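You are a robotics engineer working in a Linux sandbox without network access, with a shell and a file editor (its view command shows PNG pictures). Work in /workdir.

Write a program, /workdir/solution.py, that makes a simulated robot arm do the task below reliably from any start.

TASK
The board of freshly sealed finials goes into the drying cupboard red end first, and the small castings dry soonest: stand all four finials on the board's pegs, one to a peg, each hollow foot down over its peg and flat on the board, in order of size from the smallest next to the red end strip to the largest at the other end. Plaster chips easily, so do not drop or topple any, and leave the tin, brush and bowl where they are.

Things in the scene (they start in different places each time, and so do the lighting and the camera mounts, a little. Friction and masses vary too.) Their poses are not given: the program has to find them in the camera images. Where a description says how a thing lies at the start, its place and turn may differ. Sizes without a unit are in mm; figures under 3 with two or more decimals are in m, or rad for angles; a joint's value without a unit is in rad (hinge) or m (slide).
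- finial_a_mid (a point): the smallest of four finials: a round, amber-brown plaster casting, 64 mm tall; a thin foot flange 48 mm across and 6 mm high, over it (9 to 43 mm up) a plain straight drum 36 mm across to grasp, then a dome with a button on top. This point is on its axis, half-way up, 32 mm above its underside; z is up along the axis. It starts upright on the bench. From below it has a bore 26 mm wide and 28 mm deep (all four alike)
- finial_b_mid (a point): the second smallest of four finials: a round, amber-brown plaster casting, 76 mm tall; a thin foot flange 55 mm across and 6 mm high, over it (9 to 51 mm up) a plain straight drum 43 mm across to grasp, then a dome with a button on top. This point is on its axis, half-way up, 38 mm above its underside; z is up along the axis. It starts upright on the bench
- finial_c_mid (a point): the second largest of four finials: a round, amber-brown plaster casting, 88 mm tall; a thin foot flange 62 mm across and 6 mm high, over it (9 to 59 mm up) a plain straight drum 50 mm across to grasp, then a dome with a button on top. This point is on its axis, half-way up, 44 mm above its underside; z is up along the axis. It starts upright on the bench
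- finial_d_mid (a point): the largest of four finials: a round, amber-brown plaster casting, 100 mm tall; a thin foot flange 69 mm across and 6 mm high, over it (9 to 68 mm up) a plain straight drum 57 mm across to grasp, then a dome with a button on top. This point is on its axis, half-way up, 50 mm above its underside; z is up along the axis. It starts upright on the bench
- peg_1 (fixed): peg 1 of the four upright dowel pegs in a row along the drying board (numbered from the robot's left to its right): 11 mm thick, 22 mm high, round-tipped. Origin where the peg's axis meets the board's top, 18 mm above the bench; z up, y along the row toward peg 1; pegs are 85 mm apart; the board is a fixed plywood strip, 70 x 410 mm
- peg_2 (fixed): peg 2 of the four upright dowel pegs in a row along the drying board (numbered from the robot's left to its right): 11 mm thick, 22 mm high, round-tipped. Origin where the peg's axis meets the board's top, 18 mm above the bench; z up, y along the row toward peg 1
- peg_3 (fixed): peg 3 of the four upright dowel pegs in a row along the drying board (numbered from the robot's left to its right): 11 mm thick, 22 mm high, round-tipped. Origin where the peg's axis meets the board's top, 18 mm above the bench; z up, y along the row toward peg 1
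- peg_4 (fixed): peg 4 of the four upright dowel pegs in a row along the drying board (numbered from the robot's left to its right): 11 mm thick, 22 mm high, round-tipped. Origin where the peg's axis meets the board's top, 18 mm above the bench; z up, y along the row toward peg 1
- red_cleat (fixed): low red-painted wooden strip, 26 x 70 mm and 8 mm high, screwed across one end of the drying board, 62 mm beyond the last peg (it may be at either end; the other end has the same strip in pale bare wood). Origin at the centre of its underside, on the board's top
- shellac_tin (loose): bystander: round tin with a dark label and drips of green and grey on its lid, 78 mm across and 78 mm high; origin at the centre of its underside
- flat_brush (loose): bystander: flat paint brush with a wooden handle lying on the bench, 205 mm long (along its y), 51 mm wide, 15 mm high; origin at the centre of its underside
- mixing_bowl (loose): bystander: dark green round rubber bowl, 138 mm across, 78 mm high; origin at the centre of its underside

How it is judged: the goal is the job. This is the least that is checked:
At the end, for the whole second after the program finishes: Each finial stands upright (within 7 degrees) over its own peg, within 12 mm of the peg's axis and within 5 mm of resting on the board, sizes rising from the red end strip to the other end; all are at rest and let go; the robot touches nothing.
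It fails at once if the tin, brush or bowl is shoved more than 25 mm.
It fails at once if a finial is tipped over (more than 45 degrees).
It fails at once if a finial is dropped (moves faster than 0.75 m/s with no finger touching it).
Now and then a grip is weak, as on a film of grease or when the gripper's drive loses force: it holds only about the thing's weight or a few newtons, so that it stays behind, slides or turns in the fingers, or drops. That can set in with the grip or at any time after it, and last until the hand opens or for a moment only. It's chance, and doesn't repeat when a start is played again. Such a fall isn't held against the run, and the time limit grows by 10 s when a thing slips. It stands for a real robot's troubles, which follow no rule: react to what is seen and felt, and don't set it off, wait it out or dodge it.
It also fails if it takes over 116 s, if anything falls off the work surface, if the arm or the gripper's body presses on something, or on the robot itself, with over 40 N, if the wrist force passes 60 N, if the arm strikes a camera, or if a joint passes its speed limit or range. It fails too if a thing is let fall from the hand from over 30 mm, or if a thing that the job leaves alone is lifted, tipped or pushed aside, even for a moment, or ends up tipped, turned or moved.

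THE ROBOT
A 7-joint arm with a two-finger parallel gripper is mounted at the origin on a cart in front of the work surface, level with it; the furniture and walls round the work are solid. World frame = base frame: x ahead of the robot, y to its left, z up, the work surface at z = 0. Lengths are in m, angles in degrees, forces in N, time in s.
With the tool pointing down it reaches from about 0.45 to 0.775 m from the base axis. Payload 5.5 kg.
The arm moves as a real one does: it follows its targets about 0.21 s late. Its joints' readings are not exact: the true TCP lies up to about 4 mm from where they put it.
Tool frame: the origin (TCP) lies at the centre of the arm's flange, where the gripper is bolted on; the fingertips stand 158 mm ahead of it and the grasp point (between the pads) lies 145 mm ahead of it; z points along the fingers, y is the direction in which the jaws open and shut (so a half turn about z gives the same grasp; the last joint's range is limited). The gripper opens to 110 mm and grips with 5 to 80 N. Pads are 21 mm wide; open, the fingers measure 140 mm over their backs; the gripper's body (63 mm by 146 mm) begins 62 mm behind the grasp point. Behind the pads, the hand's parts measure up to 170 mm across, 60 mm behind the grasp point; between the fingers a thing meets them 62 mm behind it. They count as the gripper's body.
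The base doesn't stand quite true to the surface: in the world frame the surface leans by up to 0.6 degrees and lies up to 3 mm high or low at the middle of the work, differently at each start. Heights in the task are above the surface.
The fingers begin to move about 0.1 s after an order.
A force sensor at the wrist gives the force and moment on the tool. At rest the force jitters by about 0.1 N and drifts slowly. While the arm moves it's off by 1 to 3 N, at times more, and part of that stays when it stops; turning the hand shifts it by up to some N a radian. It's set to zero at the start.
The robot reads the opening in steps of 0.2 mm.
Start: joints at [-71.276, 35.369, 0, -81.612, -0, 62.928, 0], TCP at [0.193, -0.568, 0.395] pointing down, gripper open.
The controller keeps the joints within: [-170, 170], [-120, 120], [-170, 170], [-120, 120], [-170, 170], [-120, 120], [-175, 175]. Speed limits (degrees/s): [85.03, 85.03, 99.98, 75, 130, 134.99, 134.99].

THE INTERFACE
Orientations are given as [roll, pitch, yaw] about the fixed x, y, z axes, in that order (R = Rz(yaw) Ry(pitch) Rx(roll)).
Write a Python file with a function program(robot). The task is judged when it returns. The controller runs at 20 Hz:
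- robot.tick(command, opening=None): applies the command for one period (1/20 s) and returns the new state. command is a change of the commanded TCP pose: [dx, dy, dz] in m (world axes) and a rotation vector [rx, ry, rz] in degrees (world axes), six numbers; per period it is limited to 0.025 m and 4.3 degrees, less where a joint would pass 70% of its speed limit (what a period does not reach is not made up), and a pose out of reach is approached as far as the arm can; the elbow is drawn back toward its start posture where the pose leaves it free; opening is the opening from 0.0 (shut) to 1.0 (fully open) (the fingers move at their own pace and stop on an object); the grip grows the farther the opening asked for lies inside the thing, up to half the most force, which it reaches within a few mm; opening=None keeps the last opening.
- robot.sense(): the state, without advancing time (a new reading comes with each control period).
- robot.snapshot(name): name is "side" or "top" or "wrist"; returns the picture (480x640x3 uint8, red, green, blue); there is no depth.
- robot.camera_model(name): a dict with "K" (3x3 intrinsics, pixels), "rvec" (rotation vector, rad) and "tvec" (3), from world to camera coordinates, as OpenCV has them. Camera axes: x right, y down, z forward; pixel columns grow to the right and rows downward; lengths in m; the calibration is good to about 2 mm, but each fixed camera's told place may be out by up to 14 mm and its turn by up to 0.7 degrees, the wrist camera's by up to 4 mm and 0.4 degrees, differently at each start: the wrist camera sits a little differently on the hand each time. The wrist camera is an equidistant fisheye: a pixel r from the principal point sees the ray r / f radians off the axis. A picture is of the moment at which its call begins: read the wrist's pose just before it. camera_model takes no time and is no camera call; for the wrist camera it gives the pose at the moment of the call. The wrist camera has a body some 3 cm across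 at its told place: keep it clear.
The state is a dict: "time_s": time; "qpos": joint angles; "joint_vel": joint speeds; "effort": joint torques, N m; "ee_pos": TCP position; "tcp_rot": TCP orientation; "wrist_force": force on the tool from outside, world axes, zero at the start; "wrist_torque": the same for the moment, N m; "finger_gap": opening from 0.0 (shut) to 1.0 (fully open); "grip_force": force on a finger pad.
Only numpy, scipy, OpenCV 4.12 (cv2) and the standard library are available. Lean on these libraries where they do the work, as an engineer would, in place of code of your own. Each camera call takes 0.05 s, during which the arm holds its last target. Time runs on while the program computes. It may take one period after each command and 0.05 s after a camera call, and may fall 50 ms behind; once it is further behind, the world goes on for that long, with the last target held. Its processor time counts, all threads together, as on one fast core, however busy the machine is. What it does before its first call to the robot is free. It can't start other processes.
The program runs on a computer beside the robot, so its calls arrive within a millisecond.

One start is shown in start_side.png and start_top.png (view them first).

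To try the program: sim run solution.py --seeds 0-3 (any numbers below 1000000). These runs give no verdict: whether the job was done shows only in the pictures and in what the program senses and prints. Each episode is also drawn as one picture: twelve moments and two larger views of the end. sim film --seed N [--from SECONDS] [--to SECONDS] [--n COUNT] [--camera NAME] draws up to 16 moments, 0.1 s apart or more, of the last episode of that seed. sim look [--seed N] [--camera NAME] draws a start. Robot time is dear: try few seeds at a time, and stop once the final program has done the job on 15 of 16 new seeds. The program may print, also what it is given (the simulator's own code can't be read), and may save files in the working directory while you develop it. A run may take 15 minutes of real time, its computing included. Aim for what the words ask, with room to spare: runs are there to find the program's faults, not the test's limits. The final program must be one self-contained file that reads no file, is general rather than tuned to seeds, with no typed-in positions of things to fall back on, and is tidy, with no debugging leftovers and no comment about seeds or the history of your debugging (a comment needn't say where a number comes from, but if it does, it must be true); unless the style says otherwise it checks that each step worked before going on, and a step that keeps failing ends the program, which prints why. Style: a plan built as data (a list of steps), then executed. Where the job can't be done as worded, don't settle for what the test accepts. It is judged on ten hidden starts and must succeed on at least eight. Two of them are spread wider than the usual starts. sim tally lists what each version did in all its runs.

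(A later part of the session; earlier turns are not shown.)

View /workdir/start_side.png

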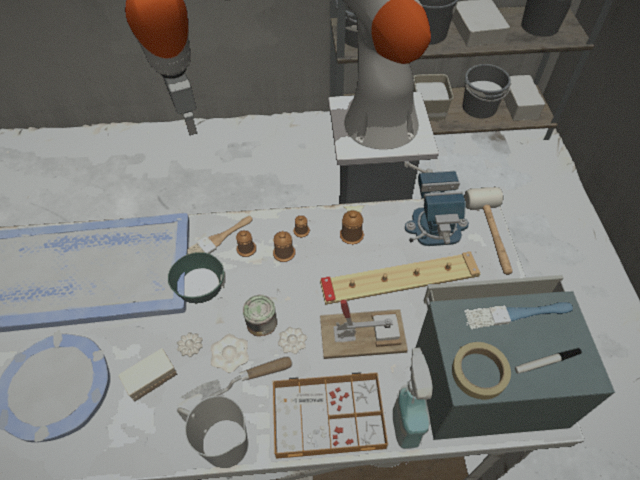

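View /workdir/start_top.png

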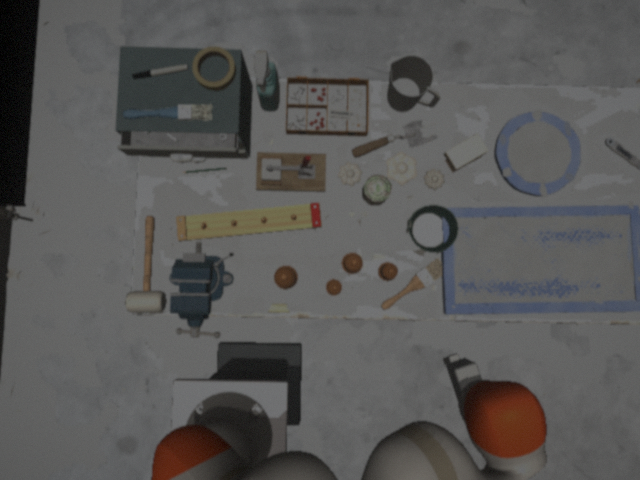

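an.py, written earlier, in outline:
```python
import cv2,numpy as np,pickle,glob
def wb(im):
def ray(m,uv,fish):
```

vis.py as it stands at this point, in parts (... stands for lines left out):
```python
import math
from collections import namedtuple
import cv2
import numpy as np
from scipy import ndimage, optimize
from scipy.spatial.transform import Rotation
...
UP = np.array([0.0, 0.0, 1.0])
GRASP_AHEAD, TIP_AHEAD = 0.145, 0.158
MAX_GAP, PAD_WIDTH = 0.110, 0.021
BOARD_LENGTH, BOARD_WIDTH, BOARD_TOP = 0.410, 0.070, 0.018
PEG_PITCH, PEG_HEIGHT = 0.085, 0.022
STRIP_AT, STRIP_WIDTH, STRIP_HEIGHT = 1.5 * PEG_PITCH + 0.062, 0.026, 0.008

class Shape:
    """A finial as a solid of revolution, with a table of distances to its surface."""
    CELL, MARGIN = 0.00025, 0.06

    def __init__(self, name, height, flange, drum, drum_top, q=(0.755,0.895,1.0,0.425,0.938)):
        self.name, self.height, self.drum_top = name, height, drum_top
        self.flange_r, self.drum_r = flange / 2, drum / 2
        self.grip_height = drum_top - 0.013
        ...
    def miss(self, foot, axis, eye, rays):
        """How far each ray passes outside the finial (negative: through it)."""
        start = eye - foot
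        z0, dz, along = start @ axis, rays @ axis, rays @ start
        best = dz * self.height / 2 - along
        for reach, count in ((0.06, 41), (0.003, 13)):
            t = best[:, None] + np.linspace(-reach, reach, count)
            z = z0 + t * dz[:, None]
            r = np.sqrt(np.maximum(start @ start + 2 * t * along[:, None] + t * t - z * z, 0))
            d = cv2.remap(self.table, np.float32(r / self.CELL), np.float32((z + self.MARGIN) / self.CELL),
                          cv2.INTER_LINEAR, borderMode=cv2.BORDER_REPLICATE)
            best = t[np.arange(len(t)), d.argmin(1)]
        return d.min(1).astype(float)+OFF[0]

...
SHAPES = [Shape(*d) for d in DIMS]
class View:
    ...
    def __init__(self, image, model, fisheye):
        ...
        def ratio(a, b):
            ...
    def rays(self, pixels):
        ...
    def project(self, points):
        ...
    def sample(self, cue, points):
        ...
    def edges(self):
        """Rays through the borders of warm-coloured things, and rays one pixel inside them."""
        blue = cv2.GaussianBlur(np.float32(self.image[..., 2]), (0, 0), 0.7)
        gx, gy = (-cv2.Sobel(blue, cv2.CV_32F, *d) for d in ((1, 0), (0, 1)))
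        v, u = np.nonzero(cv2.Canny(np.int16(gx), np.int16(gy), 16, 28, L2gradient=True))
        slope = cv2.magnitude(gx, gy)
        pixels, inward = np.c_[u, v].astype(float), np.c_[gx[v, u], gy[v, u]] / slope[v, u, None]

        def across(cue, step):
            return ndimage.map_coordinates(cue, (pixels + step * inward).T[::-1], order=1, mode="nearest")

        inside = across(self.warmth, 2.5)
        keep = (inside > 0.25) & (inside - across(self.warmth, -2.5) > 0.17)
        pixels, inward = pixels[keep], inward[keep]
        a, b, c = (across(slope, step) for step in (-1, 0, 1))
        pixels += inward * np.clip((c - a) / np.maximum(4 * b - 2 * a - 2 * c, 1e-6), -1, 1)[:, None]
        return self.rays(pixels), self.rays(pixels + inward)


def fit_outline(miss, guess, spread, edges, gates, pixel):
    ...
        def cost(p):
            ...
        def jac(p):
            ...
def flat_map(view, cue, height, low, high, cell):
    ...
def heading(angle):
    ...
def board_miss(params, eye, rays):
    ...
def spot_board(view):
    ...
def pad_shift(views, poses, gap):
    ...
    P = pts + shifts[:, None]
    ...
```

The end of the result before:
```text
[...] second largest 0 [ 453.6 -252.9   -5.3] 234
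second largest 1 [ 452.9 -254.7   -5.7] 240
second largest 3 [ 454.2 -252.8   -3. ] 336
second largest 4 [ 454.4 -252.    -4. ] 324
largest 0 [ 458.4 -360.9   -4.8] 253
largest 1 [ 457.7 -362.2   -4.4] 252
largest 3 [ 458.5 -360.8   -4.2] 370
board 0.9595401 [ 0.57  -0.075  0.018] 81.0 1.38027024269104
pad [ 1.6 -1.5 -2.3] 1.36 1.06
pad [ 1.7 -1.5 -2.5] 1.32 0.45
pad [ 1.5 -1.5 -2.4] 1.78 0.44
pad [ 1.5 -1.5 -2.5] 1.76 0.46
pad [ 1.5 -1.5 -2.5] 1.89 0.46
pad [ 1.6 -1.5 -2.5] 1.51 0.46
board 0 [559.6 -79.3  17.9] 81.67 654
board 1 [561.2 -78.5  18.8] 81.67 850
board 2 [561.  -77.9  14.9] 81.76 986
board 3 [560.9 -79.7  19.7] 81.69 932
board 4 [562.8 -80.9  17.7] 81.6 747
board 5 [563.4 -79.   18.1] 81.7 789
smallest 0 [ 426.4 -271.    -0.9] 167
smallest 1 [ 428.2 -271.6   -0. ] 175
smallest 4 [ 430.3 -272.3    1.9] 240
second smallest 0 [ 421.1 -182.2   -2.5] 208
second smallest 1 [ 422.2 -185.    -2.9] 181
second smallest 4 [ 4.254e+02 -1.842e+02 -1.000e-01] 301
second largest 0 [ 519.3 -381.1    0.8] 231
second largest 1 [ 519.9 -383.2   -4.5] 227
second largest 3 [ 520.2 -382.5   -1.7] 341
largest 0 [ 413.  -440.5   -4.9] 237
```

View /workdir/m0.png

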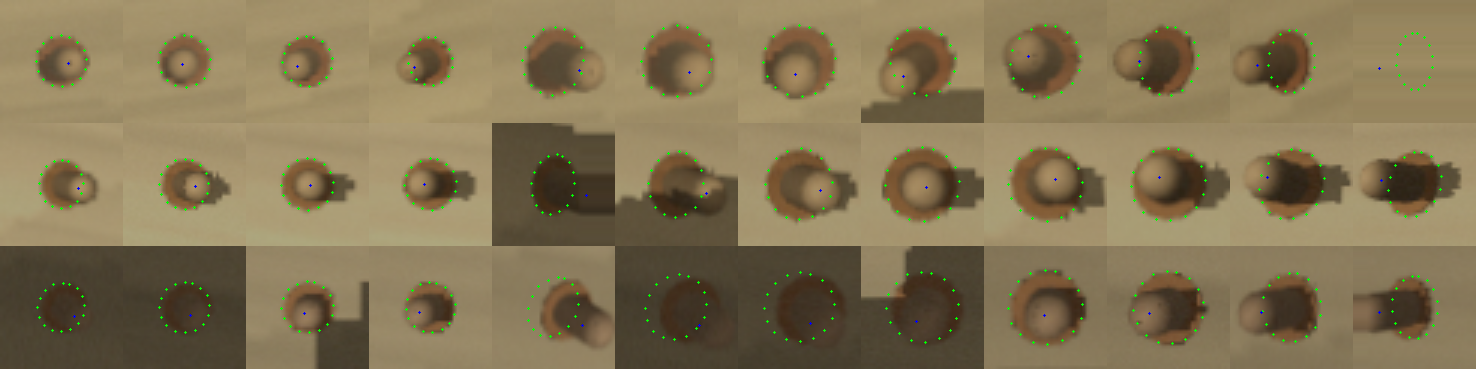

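```bash
cd /workdir; cat > solution.py <<'E'
"""Stand four finials on the drying board's pegs, the smallest next to the red strip.

The overhead camera gives a rough map of the bench. The wrist camera, calibrated on the
finger pads, measures the board and each finial by fitting their known outlines, and watches
the finial in the hand. The job is a list of steps (make_plan) worked through by execute.
Units are metres, radians, newtons and seconds.
"""
import math
from collections import Counter, namedtuple

import cv2
import numpy as np
from scipy import ndimage, optimize, sparse
from scipy.spatial.transform import Rotation, Slerp

cv2.setNumThreads(1)
UP = np.array([0.0, 0.0, 1.0])

# The hand
PERIOD = 0.05
GRASP_AHEAD, TIP_AHEAD = 0.145, 0.158
MAX_GAP, PAD_WIDTH, PAD_LENGTH = 0.110, 0.021, 0.026

# The board
BOARD_LENGTH, BOARD_WIDTH, BOARD_TOP = 0.410, 0.070, 0.018
PEG_PITCH, PEG_HEIGHT, PEG_RING = 0.085, 0.022, 0.009
STRIP_AT, STRIP_WIDTH, STRIP_HEIGHT = 1.5 * PEG_PITCH + 0.062, 0.026, 0.008

# How the work is done
AREA = (0.28, -0.75), (0.84, 0.50)  # corners of the searched region in front of the robot
TRAVEL_HEIGHT = 0.160               # of the grasp point: the fingertips clear all that stands about
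SURVEY_HEIGHT = 0.215               # of the grasp point: the wrist camera sees the whole board
CARRY_HEIGHTS = (0.055, 0.075, 0.095, 0.115, 0.135)  # of the foot: the lowest free one is used
JAW_PLAY = 0.020                    # extra opening on the way down to a finial
SQUEEZE = 0.006                     # opening asked for inside the drum
MAX_FAILURES = 4                    # for each finial or other part of the job


class StepFailed(Exception):
    """A step did not do what it should; the message says what was seen or felt."""


def heading(angle):
    return np.array([math.cos(angle), math.sin(angle), 0.0])


def unit(vector):
    return vector / np.linalg.norm(vector)


def pointing_down(yaw):
    return Rotation.from_euler("xyz", [math.pi, 0, yaw])


def level_grid(low, high, cell, height):
    """Points of a level plane; rows run along x and columns along y."""
    x, y = np.meshgrid(np.arange(low[0], high[0], cell), np.arange(low[1], high[1], cell), indexing="ij")
    return np.dstack([x, y, np.full_like(x, height)])


# ---------------------------------------------------------------- shapes

class Shape:
    """A finial as a solid of revolution, with a table of distances to its surface."""
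    CELL, MARGIN = 0.00025, 0.06
    OUTLINE_INSET = 0.00055  # outlines in the pictures lie this far inside the nominal surface

    def __init__(self, name, height, flange, drum, drum_top):
        self.name, self.height = name, height
        self.flange_r, self.drum_r = flange / 2, drum / 2
        self.grip_height = drum_top - PAD_LENGTH / 2
        r, z = np.meshgrid(np.arange(0, 0.1, self.CELL), np.arange(-self.MARGIN, height + self.MARGIN, self.CELL))
        wide, high = r / self.drum_r, z / height
        solid = (z >= 0) & (((z <= 0.006) & (r <= self.flange_r)) | ((high <= 0.755) & (wide <= 1)))
        solid |= np.hypot(wide, (high - 0.755) / 0.14) <= 1           # dome
        solid |= np.hypot(wide / 0.425, (high - 0.938) / 0.062) <= 1  # button
        outside, inside = (cv2.distanceTransform(np.uint8(mask), cv2.DIST_L2, cv2.DIST_MASK_PRECISE)
                           for mask in (~solid, solid))
        self.table = np.float32(np.where(solid, 0.5 - inside, outside - 0.5) * self.CELL + self.OUTLINE_INSET)
        rings = [(r[0, row].max(), level) for row, level in zip(solid[::32], z[::32, 0]) if row.any()]
        self.skin = np.array([radius * heading(a) + level * UP for radius, level in rings + [(0.003, height)]
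                              for a in np.arange(20) * math.pi / 10])

    def miss(self, foot, axis, eye, rays):
        """How far each ray passes outside the finial (negative: through it)."""
        start = eye - foot
        rise, along = rays @ axis, rays @ start
        nearest = rise * self.height / 2 - along
        for reach, count in ((0.06, 31), (0.003, 11)):
            t = nearest[:, None] + np.linspace(-reach, reach, count)
            z = start @ axis + t * rise[:, None]
            r = np.sqrt(np.maximum(start @ start + 2 * t * along[:, None] + t * t - z * z, 0))
            d = cv2.remap(self.table, np.float32(r / self.CELL), np.float32((z + self.MARGIN) / self.CELL),
                          cv2.INTER_LINEAR, borderMode=cv2.BORDER_REPLICATE)
            nearest = t[np.arange(len(t)), d.argmin(1)]
        return d.min(1).astype(float)


SHAPES = [Shape("smallest finial", 0.064, 0.048, 0.036, 0.043),
          Shape("second smallest finial", 0.076, 0.055, 0.043, 0.051),
          Shape("second largest finial", 0.088, 0.062, 0.050, 0.059),
          Shape("largest finial", 0.100, 0.069, 0.057, 0.068)]

# A finial as seen: centre of its underside, its axis, and the share of its outline that was found.
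Sighting = namedtuple("Sighting", "foot axis seen")


class Board(namedtuple("Board", "centre angle")):
    """The centre of the board's top, and the row's direction away from the red strip."""

    def peg(self, rank):
        return self.centre + heading(self.angle) * (rank - 1.5) * PEG_PITCH

    def local(self, points):
        offset = points - self.centre
        return offset @ heading(self.angle), offset @ heading(self.angle + math.pi / 2)

    def distance(self, points, middle=0.0, length=BOARD_LENGTH):
        """Level distance of points outside the board, or outside a stretch at each end of it."""
        along, across = self.local(points)
        return np.maximum(np.abs(np.abs(along) - middle) - length / 2, np.abs(across) - BOARD_WIDTH / 2)

    def miss(self, eye, rays):
        """How far each ray passes outside the board's outline or, in its midst, a peg's ring."""
        def hits(z):
            return eye + rays * ((self.centre[2] + z - eye[2]) / rays[:, 2:])

        outline = np.min([self.distance(hits(-BOARD_TOP)), self.distance(hits(0)),
                          self.distance(hits(STRIP_HEIGHT), STRIP_AT, STRIP_WIDTH)], axis=0)
        along, across = self.local(hits(0))
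        ring = np.hypot(along % PEG_PITCH - PEG_PITCH / 2, across) - PEG_RING
        return np.where(outline < -0.018, ring, outline)

    def hand_yaw(self):
        """The yaw with the jaws along the row, which keeps the hand within the board's width."""
        return self.angle % math.pi + math.pi / 2


# ---------------------------------------------------------------- vision

class View:
    """One picture with its camera geometry and two colour cues that shadows do not change."""

    def __init__(self, image, model, fisheye):
        self.image, self.fisheye = image, fisheye
        K = np.asarray(model["K"], float)
        self.focal, self.centre = np.diag(K)[:2], K[:2, 2]
        self.turn = Rotation.from_rotvec(np.ravel(model["rvec"])).as_matrix()
        self.eye = -self.turn.T @ np.ravel(model["tvec"])
        log = cv2.LUT(image, np.log(np.arange(256, dtype=np.float32) + 6))

        def ratio(a, b):
            cue = log[..., a] - log[..., b]
            return cv2.GaussianBlur(cue - np.median(cue[::8, ::8]), (0, 0), 1.0)

        self.warmth, self.redness = ratio(0, 2), ratio(0, 1)
        self.brightness = log[..., 1].copy()

    def rays(self, pixels):
        xy = (pixels - self.centre) / self.focal
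        r = np.maximum(np.linalg.norm(xy, axis=-1, keepdims=True), 1e-9)
        off_axis = r if self.fisheye else np.arctan(r)
        return np.concatenate([xy / r * np.sin(off_axis), np.cos(off_axis)], -1) @ self.turn

    def project(self, points):
        p = (points - self.eye) @ self.turn.T
        r = np.maximum(np.linalg.norm(p[..., :2], axis=-1, keepdims=True), 1e-9)
        scale = np.arctan2(r, p[..., 2:]) / r if self.fisheye else 1 / p[..., 2:]
        return p[..., :2] * scale * self.focal + self.centre

    def sample(self, cue, points):
        """A cue's values at a two-dimensional array of world points."""
        return cv2.remap(cue, np.float32(self.project(points)), None, cv2.INTER_LINEAR)

    def pixel_size(self, point):
        return np.linalg.norm(point - self.eye) / self.focal[0]

    def edges(self):
        """Rays through the borders of warm-coloured things, and rays one pixel inside them."""
        blue = cv2.GaussianBlur(np.float32(self.image[..., 2]), (0, 0), 0.7)
        gx, gy = (-cv2.Sobel(blue, cv2.CV_32F, *order) for order in ((1, 0), (0, 1)))
        v, u = np.nonzero(cv2.Canny(np.int16(gx), np.int16(gy), 16, 28, L2gradient=True))
        slope = cv2.magnitude(gx, gy)
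        pixels, inward = np.c_[u, v].astype(float), np.c_[gx[v, u], gy[v, u]] / slope[v, u, None]

        def across(cue, step):
            return ndimage.map_coordinates(cue, (pixels + step * inward).T[::-1], order=1, mode="nearest")

        inside = across(self.warmth, 2.5)
        keep = (inside > 0.25) & (inside - across(self.warmth, -2.5) > 0.17)
        pixels, inward = pixels[keep], inward[keep]
        a, b, c = (across(slope, step) for step in (-1, 0, 1))
        pixels += inward * np.clip((c - a) / np.maximum(4 * b - 2 * a - 2 * c, 1e-6), -1, 1)[:, None]
        return np.stack([self.rays(pixels), self.rays(pixels + inward)])


def fit_outline(miss, guess, spread, edges, gates, pixel):
    """Adjust a solid's parameters until the edge rays graze it; return them and the grazing rays."""
    params, spread = np.array(guess, float), np.array(spread, float)

    def within(gate):
        d = miss(params, edges[0])
        return edges[0][(np.abs(d) < gate) & (d - miss(params, edges[1]) > 0.6 * pixel)]

    def cost(p, rays, scale):
        e = miss(p, rays) / scale
        return np.r_[np.sign(e) * np.sqrt(np.log1p(e * e)), (p - guess) / spread]

    def slopes(p, *args):
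        return optimize.approx_fprime(p, cost, spread / 100, *args)

    if edges.shape[1] < 12:
        return params, edges[0, :0]
    for gate in gates:
        rays = within(max(gate, 2 * pixel))
        if len(rays) < 12:
            break
        params = optimize.least_squares(cost, params, slopes, x_scale=spread, max_nfev=7, ftol=1e-3,
                                        args=(rays[::1 + len(rays) // 200], max(gate / 4, pixel / 2))).x
    return params, within(max(pixel, 0.0006))


def fit_finial(view, edges, shape, foot, axis=UP, spread=(0.02, 0.02, 0.004), lean=0.0, reach=0.012):
    """The finial whose outline fits best near a guess; its axis is fitted too if it may lean."""
    sight = foot + axis * shape.height / 2 - view.eye
    close = edges[0] @ unit(sight) > math.cos((0.6 * shape.height + 2 * reach) / np.linalg.norm(sight))
    sideways = np.linalg.svd(axis[None])[2][1:]
    pivot = shape.height / 2

    def pose(p):
        leaning = unit(axis + p[3:] @ sideways) if lean else axis
        return p[:3] - pivot * leaning, leaning

    free = 2 if lean else 0
    params, grazing = fit_outline(lambda p, rays: shape.miss(*pose(p), view.eye, rays),
                                  np.r_[foot + pivot * axis, [0.0] * free], np.r_[spread, [lean] * free],
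                                  edges[:, close], (reach, 0.005, 0.002), view.pixel_size(foot))
    around = view.project(view.eye + grazing) - view.project(params[:3])
    sectors = np.floor(np.arctan2(around[:, 1], around[:, 0]) / math.radians(10))
    return Sighting(*pose(params), len(np.unique(sectors)) / 36)


def fit_board(view, guess):
    """The board fitted to its outline and pegs, and the length of outline that agrees."""
    pixel = view.pixel_size(guess.centre)
    params, grazing = fit_outline(lambda p, rays: Board(p[:3], p[3]).miss(view.eye, rays),
                                  np.r_[guess.centre, guess.angle], (0.03, 0.03, 0.01, 0.1),
                                  view.edges(), (0.03, 0.015, 0.005, 0.002), pixel)
    return Board(params[:3], params[3]), len(grazing) * pixel


def red_end_first(view, board):
    """The same board with its direction leading away from the red strip."""
    ends = [board.centre + STRIP_HEIGHT * UP + side * STRIP_AT * heading(board.angle) for side in (-1, 1)]
    first, last = (np.percentile(view.sample(view.redness, end + level_grid((-0.02, -0.02), (0.021, 0.021), 0.004, 0)), 80)
                   for end in ends)
    if abs(first - last) < 0.25:
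        raise StepFailed("neither end of the board is clearly the red one")
    return board if first > last else Board(board.centre, board.angle + math.pi)


def spot_board(view):
    """Roughly where the board lies: the best match for a wood-coloured strip of its size."""
    cell = 0.008
    grid = level_grid(*AREA, cell, BOARD_TOP)
    wood = np.float32(view.sample(view.warmth, grid) > 0.2)
    window = level_grid((-30, -30), (31, 31), 1.0, 0) * cell
    matches = []
    for angle in np.radians(np.arange(0, 180, 4)):
        d = Board(np.zeros(3), angle).distance(window)
        inside, rim = d < 0, (d >= 0) & (d < 0.02)
        score = cv2.filter2D(wood, -1, np.float32(inside / inside.sum() - rim / rim.sum()))
        at = np.unravel_index(score.argmax(), score.shape)
        matches.append((score[at], Board(grid[at], angle)))
    score, board = max(matches, key=lambda match: match[0])
    if score < 0.5:
        raise StepFailed("the board is not in view")
    return board


def amber_patches(view, count):
    """Centres of the most finial-like patches in a picture: amber and at least a drum wide."""
    cell = 0.003
    grid = level_grid(*AREA, cell, 0.03)
    amber = view.sample(view.warmth, grid) * (view.sample(view.redness, grid) < 0.75)
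    solid = cv2.morphologyEx(np.minimum(amber, 1.3), cv2.MORPH_OPEN, cv2.getStructuringElement(cv2.MORPH_ELLIPSE, (9, 9)))
    score = cv2.GaussianBlur(solid, (0, 0), 4) - 0.5 * cv2.GaussianBlur(solid, (0, 0), 14)
    peaks = (score == ndimage.maximum_filter(score, 19)) & (score > 0.15)
    return grid[peaks][np.argsort(-score[peaks])[:count]]


def spot_finials(view):
    """Roughly where the four finials stand, smallest first."""
    edges = view.edges()
    fits = []
    for patch in amber_patches(view, 6):
        guess = view.eye + (patch - view.eye) * (view.eye[2] - 0.02) / (view.eye[2] - patch[2])
        fits.append([fit_finial(view, edges, shape, guess * (1, 1, 0), reach=0.01) for shape in SHAPES])
    if len(fits) < len(SHAPES):
        raise StepFailed("fewer than four finials are in view")
    seen = np.array([[fit.seen for fit in row] for row in fits])
    _, patches = optimize.linear_sum_assignment(seen.T, maximize=True)
    return [fits[patch][rank] for rank, patch in enumerate(patches)], seen


def spot_clutter(view):
    """Points on the things to keep clear of: whatever is blue or green, with its dark parts."""
    grid = level_grid(*AREA, 0.004, 0.05)
    shade = view.sample(view.brightness, grid)
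    shade -= np.median(shade)
    plain = ~ndimage.binary_dilation(view.sample(view.warmth, grid) > 0.35, iterations=2)
    cool = ndimage.binary_opening(view.sample(view.redness, grid) < -0.05, iterations=2)
    things = ndimage.binary_propagation(cool & plain, mask=ndimage.binary_closing(cool | (shade < -0.25), iterations=2) & plain)
    things = ndimage.binary_fill_holes(things)[::2, ::2]
    tall = ndimage.binary_dilation(ndimage.binary_opening(cool & (shade < -0.4)), iterations=3)[::2, ::2]
    ground = grid[::2, ::2] * (1, 1, 0)
    return np.vstack([ground[things] + z * UP for z in (0.02, 0.04, 0.06, 0.078)] + [ground[tall] + z * UP for z in (0.095, 0.11)])


def pad_offset(view, tcp, turn, gap):
    """How far from their known place the pads appear, in the tool frame: the camera's mounting error."""
    half, points, outward = PAD_WIDTH / 2, [], []
    for side in (-1, 1):
        y = side * gap / 2
        for a, b, out in (((-half, y, TIP_AHEAD), (half, y, TIP_AHEAD), (0, -side, 0)),
                          ((half, y, TIP_AHEAD), (half, y, TIP_AHEAD - PAD_LENGTH), (0, -side, 0)),
                          ((-half, y, TIP_AHEAD), (-half, y + side * 0.004, TIP_AHEAD), (-1, 0, 0))):
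            points += list(np.linspace(a, b, 8)[1:-1])
            outward += [out] * 6
    offset = np.zeros(3)
    for step in (0.0012, 0.0003):
        trials = offset + step * np.mgrid[-5:6, -5:6, -5:6].reshape(3, -1).T
        outer, inner = (view.sample(view.brightness, tcp + (points + trials[:, None] + k * np.array(outward)) @ turn.as_matrix().T)
                        for k in (step + 0.0001, -step - 0.0001))
        contrast = (outer - inner).mean(1)
        offset = trials[contrast.argmax()]
    if contrast.max() < 0.4:
        raise StepFailed("the wrist camera cannot make out the finger pads")
    return offset
E
cat > an5.py <<'E'
from solution import *
import time,sys
from an import D
T=[]
def test(im,m):
    v=View(im,m,False);t=time.time();b=red_end_first(v,spot_board(v));t1=time.time();F,seen=spot_finials(v);t2=time.time();C=spot_clutter(v)
    print(b.centre.round(3),np.degrees(b.angle),[f.foot[:2].round(3).tolist() for f in F],len(C),round(t1-t,2),round(t2-t1,2),round(time.time()-t2,2));print(seen.T.round(1))
    o=np.clip(im[...,::-1]*1.5,0,255).astype(np.uint8).copy()
    for p in C[np.isclose(C[:,2],0.04)]: cv2.circle(o,tuple(v.project(p).astype(int).tolist()),0,(0,255,255))
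    for p in C[np.isclose(C[:,2],0.11)]: cv2.circle(o,tuple(v.project(p*[1,1,0.45]).astype(int).tolist()),1,(0,0,255))
    for k,f in enumerate(F):
        cv2.putText(o,'abcd'[k],tuple(v.project(f.foot).astype(int).tolist()),0,.5,(0,255,0));cv2.putText(o,'abcd'[k],tuple(v.project(b.peg(k)).astype(int).tolist()),0,.5,(255,0,0))
    T.append(cv2.resize(o[130:350,120:560],None,fx=1.7,fy=1.7));return b
for o in D:
    b=test(o[0][2],o[0][1])
    for x in o[4:6]:
        v=View(x[2],x[1],True);t=time.time();print(pad_offset(v,x[3]['ee_pos'],Rotation.from_euler('xyz',x[3]['tcp_rot'],degrees=True),.11)*1000,fit_board(v,b),time.time()-t)
for i in (4,5,6): test(cv2.imread(f'pics/look_{i}.png')[...,::-1].copy(),D[0][0][1])
cv2.imwrite('m0.png',np.vstack([np.hstack(T[i:i+2]) for i in range(0,6,2)]))
E
python3 an5.py
```

View /workdir/m0.png

```text
[0.576 0.01  0.018] 276.00000000000006 [[0.356, -0.35], [0.429, -0.06], [0.492, -0.491], [0.555, 0.166]] 6412 0.57 1.26 0.04
[[0.2 0.2 0.7 0.3 0.1 0. ]
 [0.3 0.9 0.5 0.4 0.1 0.1]
 [0.7 0.4 0.4 0.2 0.2 0.2]
 [0.6 0.5 0.2 0.1 0.4 0.5]]
[ 1.2  2.4 -1.5] (Board(centre=array([ 0.58832166, -0.00661428,  0.0173732 ]), angle=np.float64(4.845985834573868)), np.float64(1.0550505996769077)) 0.1544182300567627
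[ 0.9  2.4 -1.8] (Board(centre=array([ 0.58875746, -0.0067079 ,  0.01688125]), angle=np.float64(4.846636622029811)), np.float64(0.9670125491465814)) 0.15664124488830566
[ 0.624 -0.126  0.018] 264.0 [[0.507, -0.1], [0.466, -0.245], [0.469, -0.351], [0.602, -0.298]] 5326 0.49 1.13 0.04
[[0.1 0.2 1.  0.4 0.1 0. ]
 [0.3 1.  0.4 0.2 0.4 0.2]
 [0.7 0.4 0.5 0.3 0.4 0.2]
 [0.6 0.1 0.2 0.1 0.5 0.3]]
[ 2.4 -0.9  0. ] (Board(centre=array([ 0.61390217, -0.13068182,  0.01761   ]), angle=np.float64(4.584407080209858)), np.float64(1.1354776472243715)) 0.11605215072631836
[ 2.4 -0.6  0. ] (Board(centre=array([ 0.6139251 , -0.13040661,  0.01829328]), angle=np.float64(4.584847048937437)), np.float64(0.9268560092344384)) 0.12853693962097168
[ 0.568 -0.078  0.018] 260.0 [[0.431, -0.179], [0.527, -0.381], [0.421, -0.437], [0.541, -0.253]] 5964 0.5 1.08 0.05
[[0.2 0.2 0.8 0.3 0.  0.2]
 [0.2 0.6 0.2 0.1 0.1 0.2]
 [0.7 0.6 0.4 0.4 0.2 0.3]
 [0.4 0.5 0.3 0.2 0.4 0.4]]
[ 1.8 -1.5 -2.4] (Board(centre=array([ 0.55957006, -0.08029921,  0.02117917]), angle=np.float64(4.567152179579381)), np.float64(1.0634406458644978)) 0.18183255195617676
[ 1.5 -1.5 -2.7] (Board(centre=array([ 0.55990996, -0.08057364,  0.01994927]), angle=np.float64(4.569197765355906)), np.float64(0.8771938839695564)) 0.17612743377685547
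[ 0.584 -0.126  0.018] 92.0 [[0.562, -0.414], [0.471, -0.112], [0.43, -0.252], [0.58, 0.051]] 7564 0.59 1.05 0.05
[[0.9 0.4 0.2 0.4 0.  0.2]
 [0.4 1.  0.3 0.  0.1 0.4]
 [0.5 0.3 1.  0.2 0.2 0.4]
 [0.1 0.5 0.  0.1 0.3 0.4]]
[0.536 0.002 0.018] 84.0 [[0.409, -0.111], [0.388, -0.254], [0.533, -0.333], [0.66, -0.137]] 8174 0.56 0.83 0.05
[[0.2 0.4 0.9 0.3 0.1 0.2]
 [0.4 1.  0.4 0.  0.4 0.1]
 [0.8 0.3 0.3 0.4 0.4 0.2]
 [0.5 0.2 0.2 0.2 0.3 0.3]]
[ 0.576 -0.086  0.018] 88.0 [[0.473, -0.361], [0.386, -0.204], [0.35, -0.344], [0.566, -0.23]] 7842 0.57 1.08 0.04
[[0.1 0.9 0.4 0.1 0.4 0.1]
 [0.3 0.3 1.  0.4 0.4 0.3]
 [1.  0.4 0.1 0.2 0.4 0.3]
 [0.4 0.2 0.3 0.1 0.5 0.5]]
```

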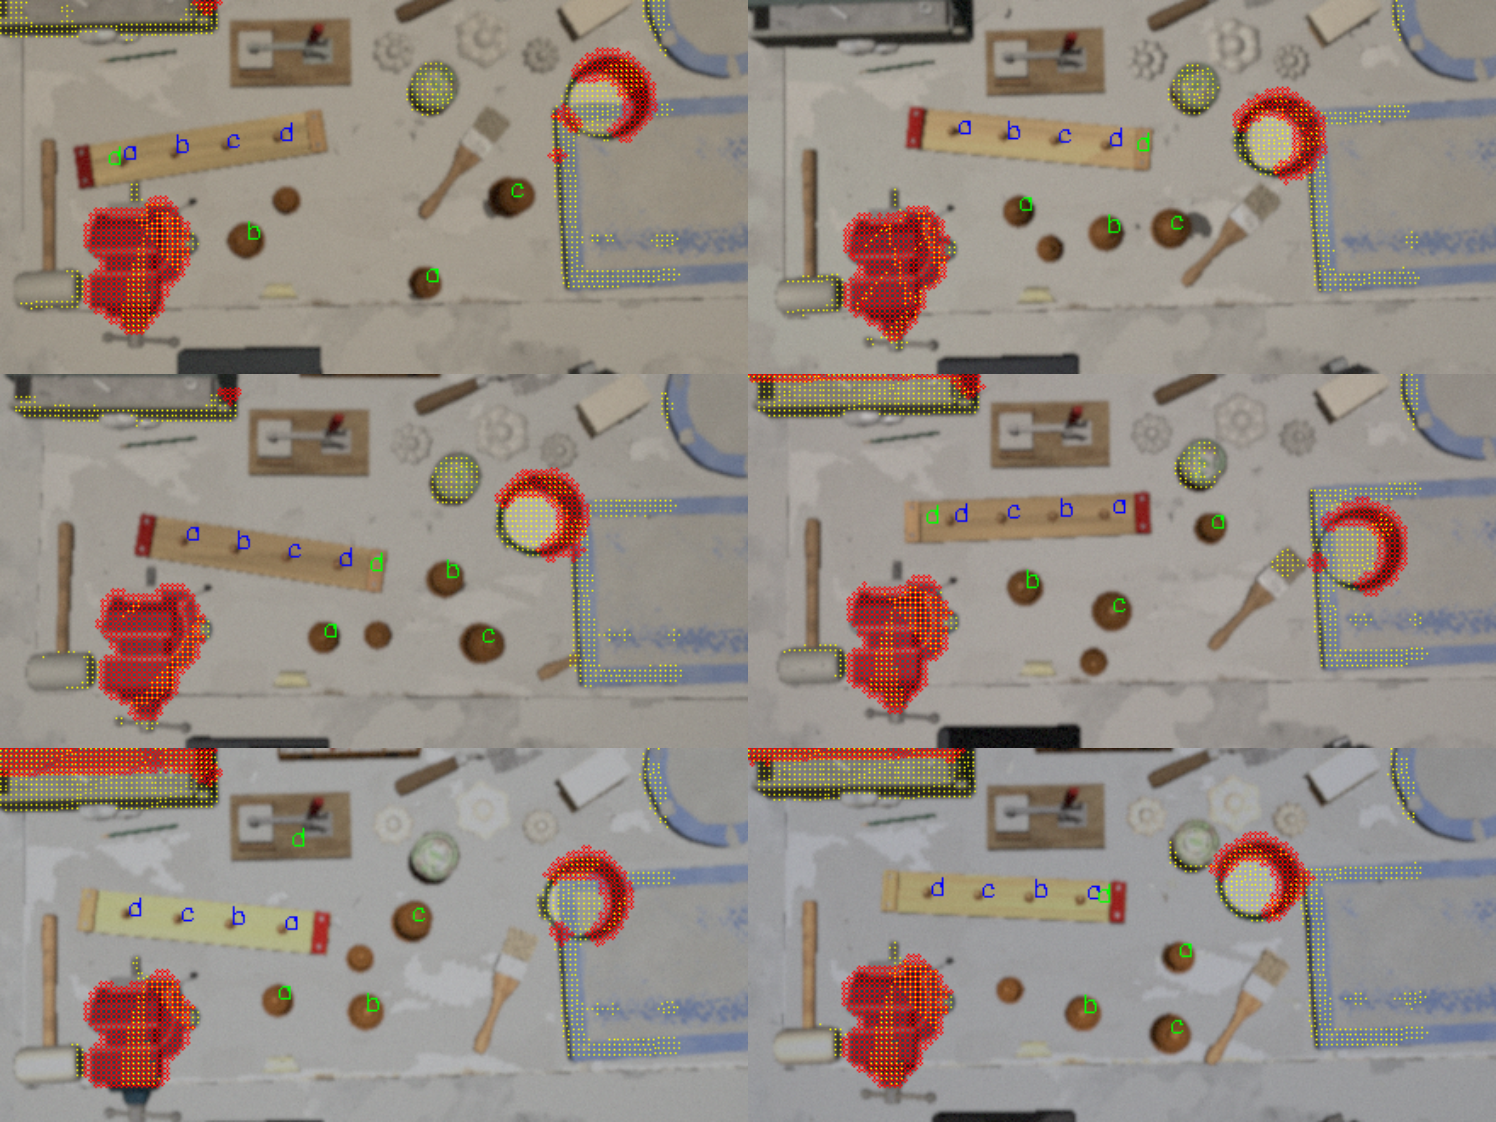

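```bash
cd /workdir; python3 - <<'E'
s=open('solution.py').read()
a=s.index("def amber_patches");b=s.index("def spot_clutter")
s=s[:a]+'''def amber_patches(view, board):
    """The amber patches at least a drum wide, clearest first, as (centre on the bench, area)."""
    grid = level_grid(*AREA, 0.003, 0.03)
    amber = np.minimum(view.sample(view.warmth, grid), 1.3) * (view.sample(view.redness, grid) < 0.75)
    on_board = board.distance(grid) < 0.004
    amber[on_board & (amber < 0.85)] = 0
    amber = cv2.morphologyEx(amber, cv2.MORPH_OPEN, cv2.getStructuringElement(cv2.MORPH_ELLIPSE, (9, 9)))
    score = cv2.GaussianBlur(amber, (0, 0), 4) - 0.5 * cv2.GaussianBlur(amber, (0, 0), 14)
    peaks = np.argwhere((score == ndimage.maximum_filter(score, 19)) & (score > 0.12))
    patches = []
    for peak in sorted(map(tuple, peaks), key=score.__getitem__, reverse=True):
        labels = ndimage.label((amber > 0.65 * amber[peak]) & (np.linalg.norm(grid - grid[peak], axis=2) < 0.048))[0]
        patch = grid[labels == labels[peak]]
        patches.append((patch.mean(0) * (1, 1, 0), len(patch)))
    return patches


'''+s[b:]
open('solution.py','w').write(s)
E
cat >> solution.py <<'E'


# ---------------------------------------------------------------- room to move

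def hand_clearance(points, grasp, turn, gap):
    """The least distance from the hand (fingers, body, camera) to any of the points."""
    p = np.abs((points - grasp) @ turn.as_matrix() - (0, 0, 0))
    q = (points - grasp) @ turn.as_matrix()
    q[:, 1] = np.abs(q[:, 1])
    jaw = gap / 2
    boxes = np.array([[(-0.012, jaw, -0.015), (0.012, jaw + 0.017, 0.013)],
                      [(-0.014, jaw, -0.038), (0.014, jaw + 0.024, -0.015)],
                      [(-0.016, jaw, -0.060), (0.016, jaw + 0.030, -0.038)],
                      [(-0.032, -0.1, -0.150), (0.032, max(0.073, jaw + 0.030), -0.060)],
                      [(-0.095, -0.1, -0.150), (0.000, 0.034, -0.105)]])
    beyond = np.maximum(boxes[:, None, 0] - q, q - boxes[:, None, 1])
    return (np.linalg.norm(np.maximum(beyond, 0), axis=2) + np.minimum(beyond.max(2), 0)).min(initial=1.0)


def nearby(points, centre, radius):
    return points[np.linalg.norm(points[:, :2] - centre[:2], axis=1) < radius]


def plan_route(start, goal, things, board, radius):
    """A smooth level path that goes round standing things and spends little time over the board."""
    cell = 0.01
    grid = level_grid(*AREA, cell, 0.0)
    free = np.ones(grid.shape[:2], bool)
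    cells = np.round((things[:, :2] - AREA[0]) / cell).astype(int)
    free[tuple(np.clip(cells, 0, np.array(free.shape) - 1).T)] = False
    room = ndimage.distance_transform_edt(free) * cell
    reach = np.linalg.norm(grid, axis=2)
    cost = (1 + 12 * np.clip((radius + 0.035 - room) / 0.035, 0, 1) + 3 * (board.distance(grid) < radius)
            + 2000 * np.maximum(np.abs(reach - 0.60) - 0.15, 0)).ravel()
    index = np.arange(cost.size).reshape(free.shape)
    links = [(index[2:-2, 2:-2].ravel(), np.roll(index, step, (0, 1))[2:-2, 2:-2].ravel(), math.hypot(*step))
             for step in ((0, 1), (1, 0), (1, 1), (1, -1), (1, 2), (2, 1), (1, -2), (2, -1))]
    graph = sum(sparse.csr_matrix(((cost[a] + cost[b]) * length, (a, b)), (cost.size, cost.size)) for a, b, length in links)
    places = grid.reshape(-1, 3)
    node, last = (np.linalg.norm(places[:, :2] - p[:2], axis=1).argmin() for p in (start, goal))
    toward_goal = sparse.csgraph.dijkstra(graph, directed=False, indices=last, return_predecessors=True)[1]
    path = [start * (1, 1, 0)]
    while (node := toward_goal[node]) not in (last, -9999):
        path.append(places[node])
    path = np.array(path + [goal * (1, 1, 0)])
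    for _ in range(6):
        path[1:-1] = (path[:-2] + 2 * path[1:-1] + path[2:]) / 4
    return path


# ---------------------------------------------------------------- the arm

class Arm:
    """Moves the grasp point, and stops at an unexpected touch or when the held thing is lost."""

    def __init__(self, robot):
        self.robot, self.state = robot, robot.sense()
        self.target, self.turn = self.pose()
        self.forces = [self.force()] * 8
        self.held_gap = None
        self.camera_error = np.zeros(3)

    def flange(self):
        return np.array(self.state["ee_pos"]), Rotation.from_euler("xyz", self.state["tcp_rot"], degrees=True)

    def pose(self):
        tcp, turn = self.flange()
        return tcp + turn.apply(GRASP_AHEAD * UP), turn

    def gap(self):
        return self.state["finger_gap"] * MAX_GAP

    def force(self):
        return np.array(self.state["wrist_force"])

    def look(self, camera="wrist"):
        self.state = self.robot.sense()
        model = self.robot.camera_model(camera)
        view = View(self.robot.snapshot(camera), model, fisheye=camera == "wrist")
        if camera == "wrist":
            view.eye -= self.flange()[1].apply(self.camera_error)
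        return view

    def tick(self, target=None, turn=None, gap=None):
        target, turn = self.target if target is None else target, self.turn if turn is None else turn
        shift = target - turn.apply(GRASP_AHEAD * UP) - (self.target - self.turn.apply(GRASP_AHEAD * UP))
        command = np.r_[shift, (turn * self.turn.inv()).as_rotvec(degrees=True)]
        self.state = self.robot.tick(command, None if gap is None else float(np.clip(gap / MAX_GAP, 0, 1)))
        self.target, self.turn = target, turn
        self.forces = self.forces[1:] + [self.force()]

    def wait(self, seconds):
        for _ in range(round(seconds / PERIOD)):
            self.tick()

    def halt(self):
        """Take the target back to where the arm is."""
        here, turn = self.pose()
        steps = 1 + int(np.linalg.norm(here - self.target) / 0.012)
        turns = Slerp([0, 1], Rotation.concatenate([self.turn, turn]))(np.linspace(0, 1, steps + 1))
        for k, point in enumerate(np.linspace(self.target, here, steps + 1)[1:], 1):
            self.tick(point, turns[k])

    def check(self):
        trouble = None
        if self.held_gap is not None and self.gap() < self.held_gap - 0.0025:
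            trouble = "the finial slipped out of the fingers"
        elif np.linalg.norm(self.forces[-1] - self.forces[0]) > 12:
            trouble = "the hand met something"
        if trouble:
            self.halt()
            self.forces = [self.force()] * len(self.forces)
            raise StepFailed(trouble)

    def follow(self, points, turn=None, speed=0.25, accel=0.7):
        """Run through the points, turning on the way, with a gentle start and stop."""
        turn = self.turn if turn is None else turn
        path = np.vstack([self.target, points])
        run = np.r_[0, np.cumsum(np.linalg.norm(np.diff(path, axis=0), axis=1) + 1e-9)]
        cruise = max(run[-1] / speed, (turn * self.turn.inv()).magnitude() / math.radians(60), PERIOD)
        ramp = min(run[-1] / cruise / accel + 0.1, max(cruise, 0.2))
        pace = np.convolve(np.ones(math.ceil(cruise / PERIOD)), np.ones(math.ceil(ramp / PERIOD)))
        shares = np.minimum(np.cumsum(pace) / pace.sum(), 1)
        turns = Slerp([0, 1], Rotation.concatenate([self.turn, turn]))(shares)
        for k, share in enumerate(shares):
            self.tick(np.array([np.interp(share * run[-1], run, axis) for axis in path.T]), turns[k])
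            self.check()

    def settle(self, within=0.0005):
        """Wait for the arm to arrive, making up what the controller left out of the move."""
        goal, turn = self.target, self.turn
        for _ in range(2):
            for _ in range(20):
                here, now = self.pose()
                if np.linalg.norm(here - goal) < within and (now * turn.inv()).magnitude() < 6 * within:
                    return
                self.tick()
                self.check()
            self.target, self.turn = self.pose()
            self.follow(goal, turn, speed=0.1)
        raise StepFailed("the arm cannot reach its target")

    def rise(self, height=TRAVEL_HEIGHT):
        if self.target[2] < height - 0.001:
            self.follow(np.r_[self.target[:2], height])

    def travel(self, goal, turn):
        """Go up, then round the base to the goal, and come to rest there."""
        self.rise()
        ends = [(math.hypot(*p[:2]), math.atan2(p[1], p[0]), p[2]) for p in (self.target, goal)]
        self.follow([r * heading(a) + z * UP for r, a, z in np.linspace(*ends, 20)[1:]], turn, speed=0.3)
        self.settle()

    def feel_down(self, lowest, speed, limit=4.0):
        """Sink until something bears the load; tell whether anything did before the lowest height."""
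        rest = self.force()[2]
        while self.target[2] > lowest:
            self.tick(self.target - speed * PERIOD * UP)
            if self.force()[2] - rest > limit:
                self.halt()
                return True
        return False

    def jaws(self, gap):
        """Order an opening and wait until the fingers stand still."""
        self.tick(gap=gap)
        self.wait(0.15)
        for _ in range(40):
            before = self.gap()
            self.tick()
            if abs(self.gap() - before) < 0.0001:
                break


# ---------------------------------------------------------------- the job

class Job:
    """What is known of the bench, and the steps. Finials are numbered by size from 0."""

    def __init__(self, robot):
        self.arm = Arm(robot)
        self.board = self.clutter = None
        self.finials = []
        self.in_hand = None  # the held finial's Sighting, relative to the grasp point in tool axes

    def bench_level(self):
        return self.board.centre[2] - BOARD_TOP

    def obstacles(self, but):
        """Points on the clutter and on all finials but one."""
        others = [f.foot + Rotation.align_vectors(f.axis, UP)[0].apply(SHAPES[k].skin)
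                  for k, f in enumerate(self.finials) if k != but]
        return np.vstack([self.clutter] + others)

    def grasp_yaw(self, rank):
        """The yaw with most room round a standing finial; near the placing yaw if there is plenty."""
        shape = SHAPES[rank]
        grasp = self.finials[rank].foot + shape.grip_height * UP
        points = nearby(self.obstacles(rank), grasp, 0.13)
        yaws = np.radians(np.arange(95, 266, 5))
        room = np.array([hand_clearance(points, grasp, pointing_down(yaw), 2 * shape.drum_r + JAW_PLAY) for yaw in yaws])
        return yaws[np.argmax(np.minimum(room, 0.025) - 0.004 * np.abs(yaws - self.board.hand_yaw()))]

    def look_in_hand(self, rank):
        """Measure the held finial; return its Sighting in the hand's frame."""
        view = self.arm.look()
        grasp, turn = self.arm.pose()
        seen = fit_finial(view, view.edges(), SHAPES[rank], grasp + turn.apply(self.in_hand.foot),
                          turn.apply(self.in_hand.axis), spread=(0.004, 0.004, 0.01), lean=0.03, reach=0.008)
        return Sighting(turn.inv().apply(seen.foot - grasp), turn.inv().apply(seen.axis), seen.seen)

    def map_bench(self, _):
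        view = self.arm.look("top")
        self.board = red_end_first(view, spot_board(view))
        patches = amber_patches(view, self.board)[:len(SHAPES)]
        if len(patches) < len(SHAPES):
            raise StepFailed("fewer than four finials are in view")
        self.finials = [Sighting(foot, UP, 0.0) for foot, _ in sorted(patches, key=lambda patch: patch[1])]
        self.clutter = spot_clutter(view)

    def go_over_board(self):
        turn = pointing_down(self.board.hand_yaw())
        self.arm.travel(self.board.centre * (1, 1, 0) + SURVEY_HEIGHT * UP + turn.apply((0.05, 0.014, 0)), turn)

    def measure_board(self, _):
        arm = self.arm
        self.go_over_board()
        arm.camera_error = np.zeros(3)
        arm.camera_error = pad_offset(arm.look(), *arm.flange(), arm.gap())
        view = arm.look()
        board, outline = fit_board(view, self.board)
        if outline < 0.6 or abs(board.centre[2] - BOARD_TOP) > 0.015:
            raise StepFailed("the board's outline does not fit the picture")
        correction = board.centre - self.board.centre
        self.board = red_end_first(view, board)
        self.clutter += correction
        self.finials = [f._replace(foot=f.foot + correction) for f in self.finials]

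    def measure(self, rank):
        arm, shape = self.arm, SHAPES[rank]
        foot = self.finials[rank].foot
        arm.tick(gap=MAX_GAP)
        arm.travel(foot * (1, 1, 0) + TRAVEL_HEIGHT * UP, pointing_down(self.grasp_yaw(rank)))
        view = arm.look()
        seen = fit_finial(view, view.edges(), shape, foot)
        if seen.seen < 0.7:
            raise StepFailed("it is not standing where it was last seen")
        self.finials[rank] = seen

    def grasp(self, rank):
        arm, shape, seen = self.arm, SHAPES[rank], self.finials[rank]
        grasp = seen.foot + shape.grip_height * UP
        arm.tick(gap=2 * shape.drum_r + JAW_PLAY)
        arm.follow(np.r_[grasp[:2], arm.target[2]], pointing_down(self.grasp_yaw(rank)))
        arm.follow(grasp, speed=0.15, accel=0.4)
        arm.settle(0.001)
        arm.jaws(2 * shape.drum_r - SQUEEZE)
        if abs(arm.gap() - 2 * shape.drum_r) > 0.003:
            raise StepFailed(f"the fingers closed to {arm.gap() * 1000:.0f} mm, which is not its drum")
        arm.held_gap = arm.gap()
        self.in_hand = Sighting(shape.grip_height * UP, -UP, 0.0)
        self.in_hand = self.look_in_hand(rank)

    def lift(self, rank):
        arm = self.arm
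        arm.follow(arm.target + 0.015 * UP, speed=0.06)
        arm.settle(0.002)
        self.check_hold(rank)

    def check_hold(self, rank):
        before, now = self.in_hand, self.look_in_hand(rank)
        if now.seen < 0.2 or np.linalg.norm(now.foot - before.foot) > 0.004:
            raise StepFailed("it has moved in the fingers")
        self.in_hand = now

    def carry(self, rank):
        arm, shape = self.arm, SHAPES[rank]
        turn = pointing_down(self.board.hand_yaw())
        goal = self.board.peg(rank) - turn.apply(self.in_hand.foot)
        things = self.obstacles(rank)
        path = plan_route(arm.target, goal, things, self.board, shape.flange_r)
        run = np.r_[0, np.cumsum(np.linalg.norm(np.diff(path, axis=0), axis=1) + 1e-9)]
        turns = Slerp([0, 1], Rotation.concatenate([arm.turn, turn]))(run / run[-1])
        for height in np.add(CARRY_HEIGHTS, self.bench_level()):
            lifted = path + (height + shape.grip_height) * UP
            high = things[things[:, 2] > height - 0.012]
            if all(len(nearby(high, p, shape.flange_r + 0.008)) == 0
                   and hand_clearance(nearby(high, p, 0.12), p, turns[k], arm.gap()) > 0.01 for k, p in enumerate(lifted)):
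                break
        arm.follow(lifted[0], speed=0.15)
        arm.follow(lifted[1:], turn, speed=0.2, accel=0.5)
        arm.follow(goal + (PEG_HEIGHT + 0.012) * UP, speed=0.15)
        arm.settle(0.001)
        self.check_hold(rank)

    def seat(self, rank):
        arm = self.arm
        goal = self.board.peg(rank) - arm.turn.apply(self.in_hand.foot)
        arm.follow(goal + (PEG_HEIGHT + 0.006) * UP, speed=0.05)
        touched = arm.feel_down(goal[2] + 0.004, 0.025) or arm.feel_down(goal[2] - 0.008, 0.008)
        above = arm.pose()[0][2] - goal[2]
        if not touched or above > 0.006:
            raise StepFailed("it did not come down on the board")
        self.finials[rank] = Sighting(self.board.peg(rank), UP, 0.0)

    def release(self, rank):
        arm = self.arm
        arm.held_gap = self.in_hand = None
        arm.jaws(2 * SHAPES[rank].drum_r + 0.014)
        arm.rise()

    def seated(self, view, rank):
        peg = self.board.peg(rank)
        seen = fit_finial(view, view.edges(), SHAPES[rank], peg, spread=(0.01, 0.01, 0.01))
        return seen.seen > 0.5 and np.linalg.norm((seen.foot - peg)[:2]) < 0.01 and abs(seen.foot[2] - peg[2]) < 0.008

    def confirm(self, rank):
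        self.arm.tick(gap=MAX_GAP)
        self.arm.settle()
        if not self.seated(self.arm.look(), rank):
            raise StepFailed("it is not seen standing over its peg")

    def inspect(self, _):
        self.go_over_board()
        view = self.arm.look()
        for rank, shape in enumerate(SHAPES):
            if not self.seated(view, rank):
                raise StepFailed(f"the {shape.name} is not seen standing over its peg")


Step = namedtuple("Step", "action rank")
MOVE_ONE = (Job.measure, Job.grasp, Job.lift, Job.carry, Job.seat, Job.release, Job.confirm)


def make_plan():
    plan = [Step(Job.map_bench, None), Step(Job.measure_board, None)]
    plan += [Step(action, rank) for rank in range(len(SHAPES)) for action in MOVE_ONE]
    return plan + [Step(Job.inspect, None)]


def execute(job, plan):
    for step in plan:
        try:
            step.action(job, step.rank)
        except StepFailed as why:
            print("failed", step, why)
            job.arm.wait(1.0)
            job.arm.look()
            return


def program(robot):
    execute(Job(robot), make_plan())
E
cat > mkdev.py <<'E'
import sys
s=open('solution.py').read()
s+='''

import pickle as _pk, os as _os
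_LOG=dict(ticks=[],shots=[],ev=[])
_R=[None]
def _ev(*a):
    _LOG['ev'].append('%6.2f '%_R[0].sense()['time_s']+' '.join(str(x) for x in a))
def _mm(v): return np.round(np.asarray(v)*1000,1).tolist()
class _Rob:
    def __init__(s,r): s.r=r
    def __getattr__(s,n): return getattr(s.r,n)
    def tick(s,c,o=None):
        st=s.r.tick(c,o);_LOG['ticks'].append((st,c,o));return st
    def snapshot(s,n):
        st=s.r.sense();m=s.r.camera_model(n);im=s.r.snapshot(n);_LOG['shots'].append((n,m,im,st));return im
def _wrap(name,fmt):
    f=globals()[name]
    def g(*a,**k):
        r=f(*a,**k);_ev('   ',name,'#%d'%(len(_LOG['shots'])-1),fmt(r,a));return r
    globals()[name]=g
_wrap('fit_finial',lambda r,a:(a[2].name[:10],_mm(r.foot),r.axis.round(3).tolist(),round(r.seen,2)))
_wrap('fit_board',lambda r,a:(_mm(r[0].centre),round(math.degrees(r[0].angle),1),round(r[1],2)))
_wrap('pad_offset',lambda r,a:_mm(r))
_lih=Job.look_in_hand
def _l(s,*a,**k):
    r=_lih(s,*a,**k);_ev('    inhand',_mm(r.foot),r.axis.round(3).tolist(),round(r.seen,2),'gap',_mm(s.arm.gap()),'grip',round(s.arm.state['grip_force'],1),'z',_mm(s.arm.pose()[0][2]));return r
Job.look_in_hand=_l
_Step=Step
def Step(action,*rest):
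    def act(job,*a):
        _ev(action.__name__,a,_mm(job.arm.pose()[0]),'yaw',round(job.arm.state['tcp_rot'][2]%360), 'peg',_mm(job.board.peg(a[0])) if action.__name__=='release' else '')
        return action(job,*a)
    act.__name__=action.__name__
    return _Step(act,*rest)
_prog=program
def program(robot):
    _R[0]=robot
    exec(open('inject.py').read(),globals()) if _os.path.exists('inject.py') else None
    try: _prog(_Rob(robot))
    finally:
        tag='%d'%(int(_LOG['shots'][0][1]['tvec'][0]*1e7)%10000)
        print('log',tag)
        open('d/ev_%s.txt'%tag,'w').write('\\n'.join(_LOG['ev'])+'\\n')
        _pk.dump(_LOG,open('d/log_%s.pkl'%tag,'wb'))
'''
open('dev.py','w').write(s)
E
python3 mkdev.py; sim run dev.py --seeds 0; cat d/ev_*
```

```text
seed 0: ran (22.28 s, 0.13 s of it while the program computed)
  peaks (forces smoothed over 0.04 s; joint_speed as a share of its limit): {'wrist_N': 44.39, 'joint_speed': 0.45}
  printed:
    failed Step(action=<function Step.<locals>.act at 0x7f823b9472e0>, rank=1) it has moved in the fingers
    log 8448
seed 0 drawn, picture: /workdir/pics/film_5_0.png
1 run
  0.00 map_bench (None,) [192.6, -568.3, 250.0] yaw 109 peg 
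  0.18 measure_board (None,) [192.6, -568.3, 250.0] yaw 109 peg 
  3.28     pad_offset #1 [1.5, -1.5, -2.1]
  3.33     fit_board #2 ([562.1, -78.8, 19.8], 261.7, np.float64(0.96))
  3.33 measure (0,) [521.2, -55.8, 215.0] yaw 170 peg 
  5.13     fit_finial #3 ('smallest f', [429.0, -272.2, 2.9], [0.0, 0.0, 1.0], 1.0)
  5.13 grasp (0,) [428.8, -267.4, 160.1] yaw 135 peg 
  7.38     fit_finial #4 ('smallest f', [429.4, -272.2, 3.1], [-0.0, -0.013, 1.0], 0.53)
  7.38     inhand [-0.3, 0.3, 29.9] [-0.008, -0.01, -1.0] 0.53 gap 35.2 grip 40.0 z 33.0
  7.38 lift (0,) [429.0, -272.2, 33.0] yaw 140 peg 
  8.03     fit_finial #5 ('smallest f', [429.4, -272.4, 16.7], [0.011, -0.023, 1.0], 0.56)
  8.03     inhand [-0.4, 0.2, 29.3] [-0.023, -0.01, -1.0] 0.56 gap 35.2 grip 40.0 z 46.0
  8.03 carry (0,) [429.0, -272.2, 46.0] yaw 140 peg 
 11.93     fit_finial #6 ('smallest f', [581.0, 47.1, 55.1], [0.03, -0.016, 0.999], 0.56)
 11.93     inhand [-0.7, 0.1, 28.6] [-0.032, -0.011, -0.999] 0.56 gap 35.2 grip 40.0 z 83.7
 11.93 seat (0,) [580.3, 47.1, 83.7] yaw 172 peg 
 13.43 release (0,) [579.9, 47.4, 52.7] yaw 172 peg [580.5, 47.4, 19.8]
 14.73 confirm (0,) [580.2, 47.4, 143.3] yaw 172 peg 
 15.18     fit_finial #7 ('smallest f', [580.8, 48.0, 24.5], [0.0, 0.0, 1.0], 1.0)
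 15.18 measure (1,) [579.8, 47.4, 159.5] yaw 172 peg 
 17.13     fit_finial #8 ('second sma', [424.7, -184.6, 2.7], [0.0, 0.0, 1.0], 1.0)
 17.13 grasp (1,) [425.1, -181.1, 160.0] yaw 170 peg 
 19.28     fit_finial #9 ('second sma', [424.7, -184.3, 4.2], [0.045, -0.022, 0.999], 0.56)
 19.28     inhand [0.1, 0.3, 36.5] [-0.048, -0.014, -0.999] 0.56 gap 42.2 grip 40.0 z 40.7
 19.28 lift (1,) [424.7, -184.6, 40.7] yaw 170 peg 
 19.93     fit_finial #10 ('second sma', [424.8, -184.3, 4.3], [0.039, -0.019, 0.999], 0.78)
 19.93     inhand [-0.0, 0.4, 49.4] [-0.042, -0.012, -0.999] 0.78 gap 42.5 grip 7.8 z 53.7
```

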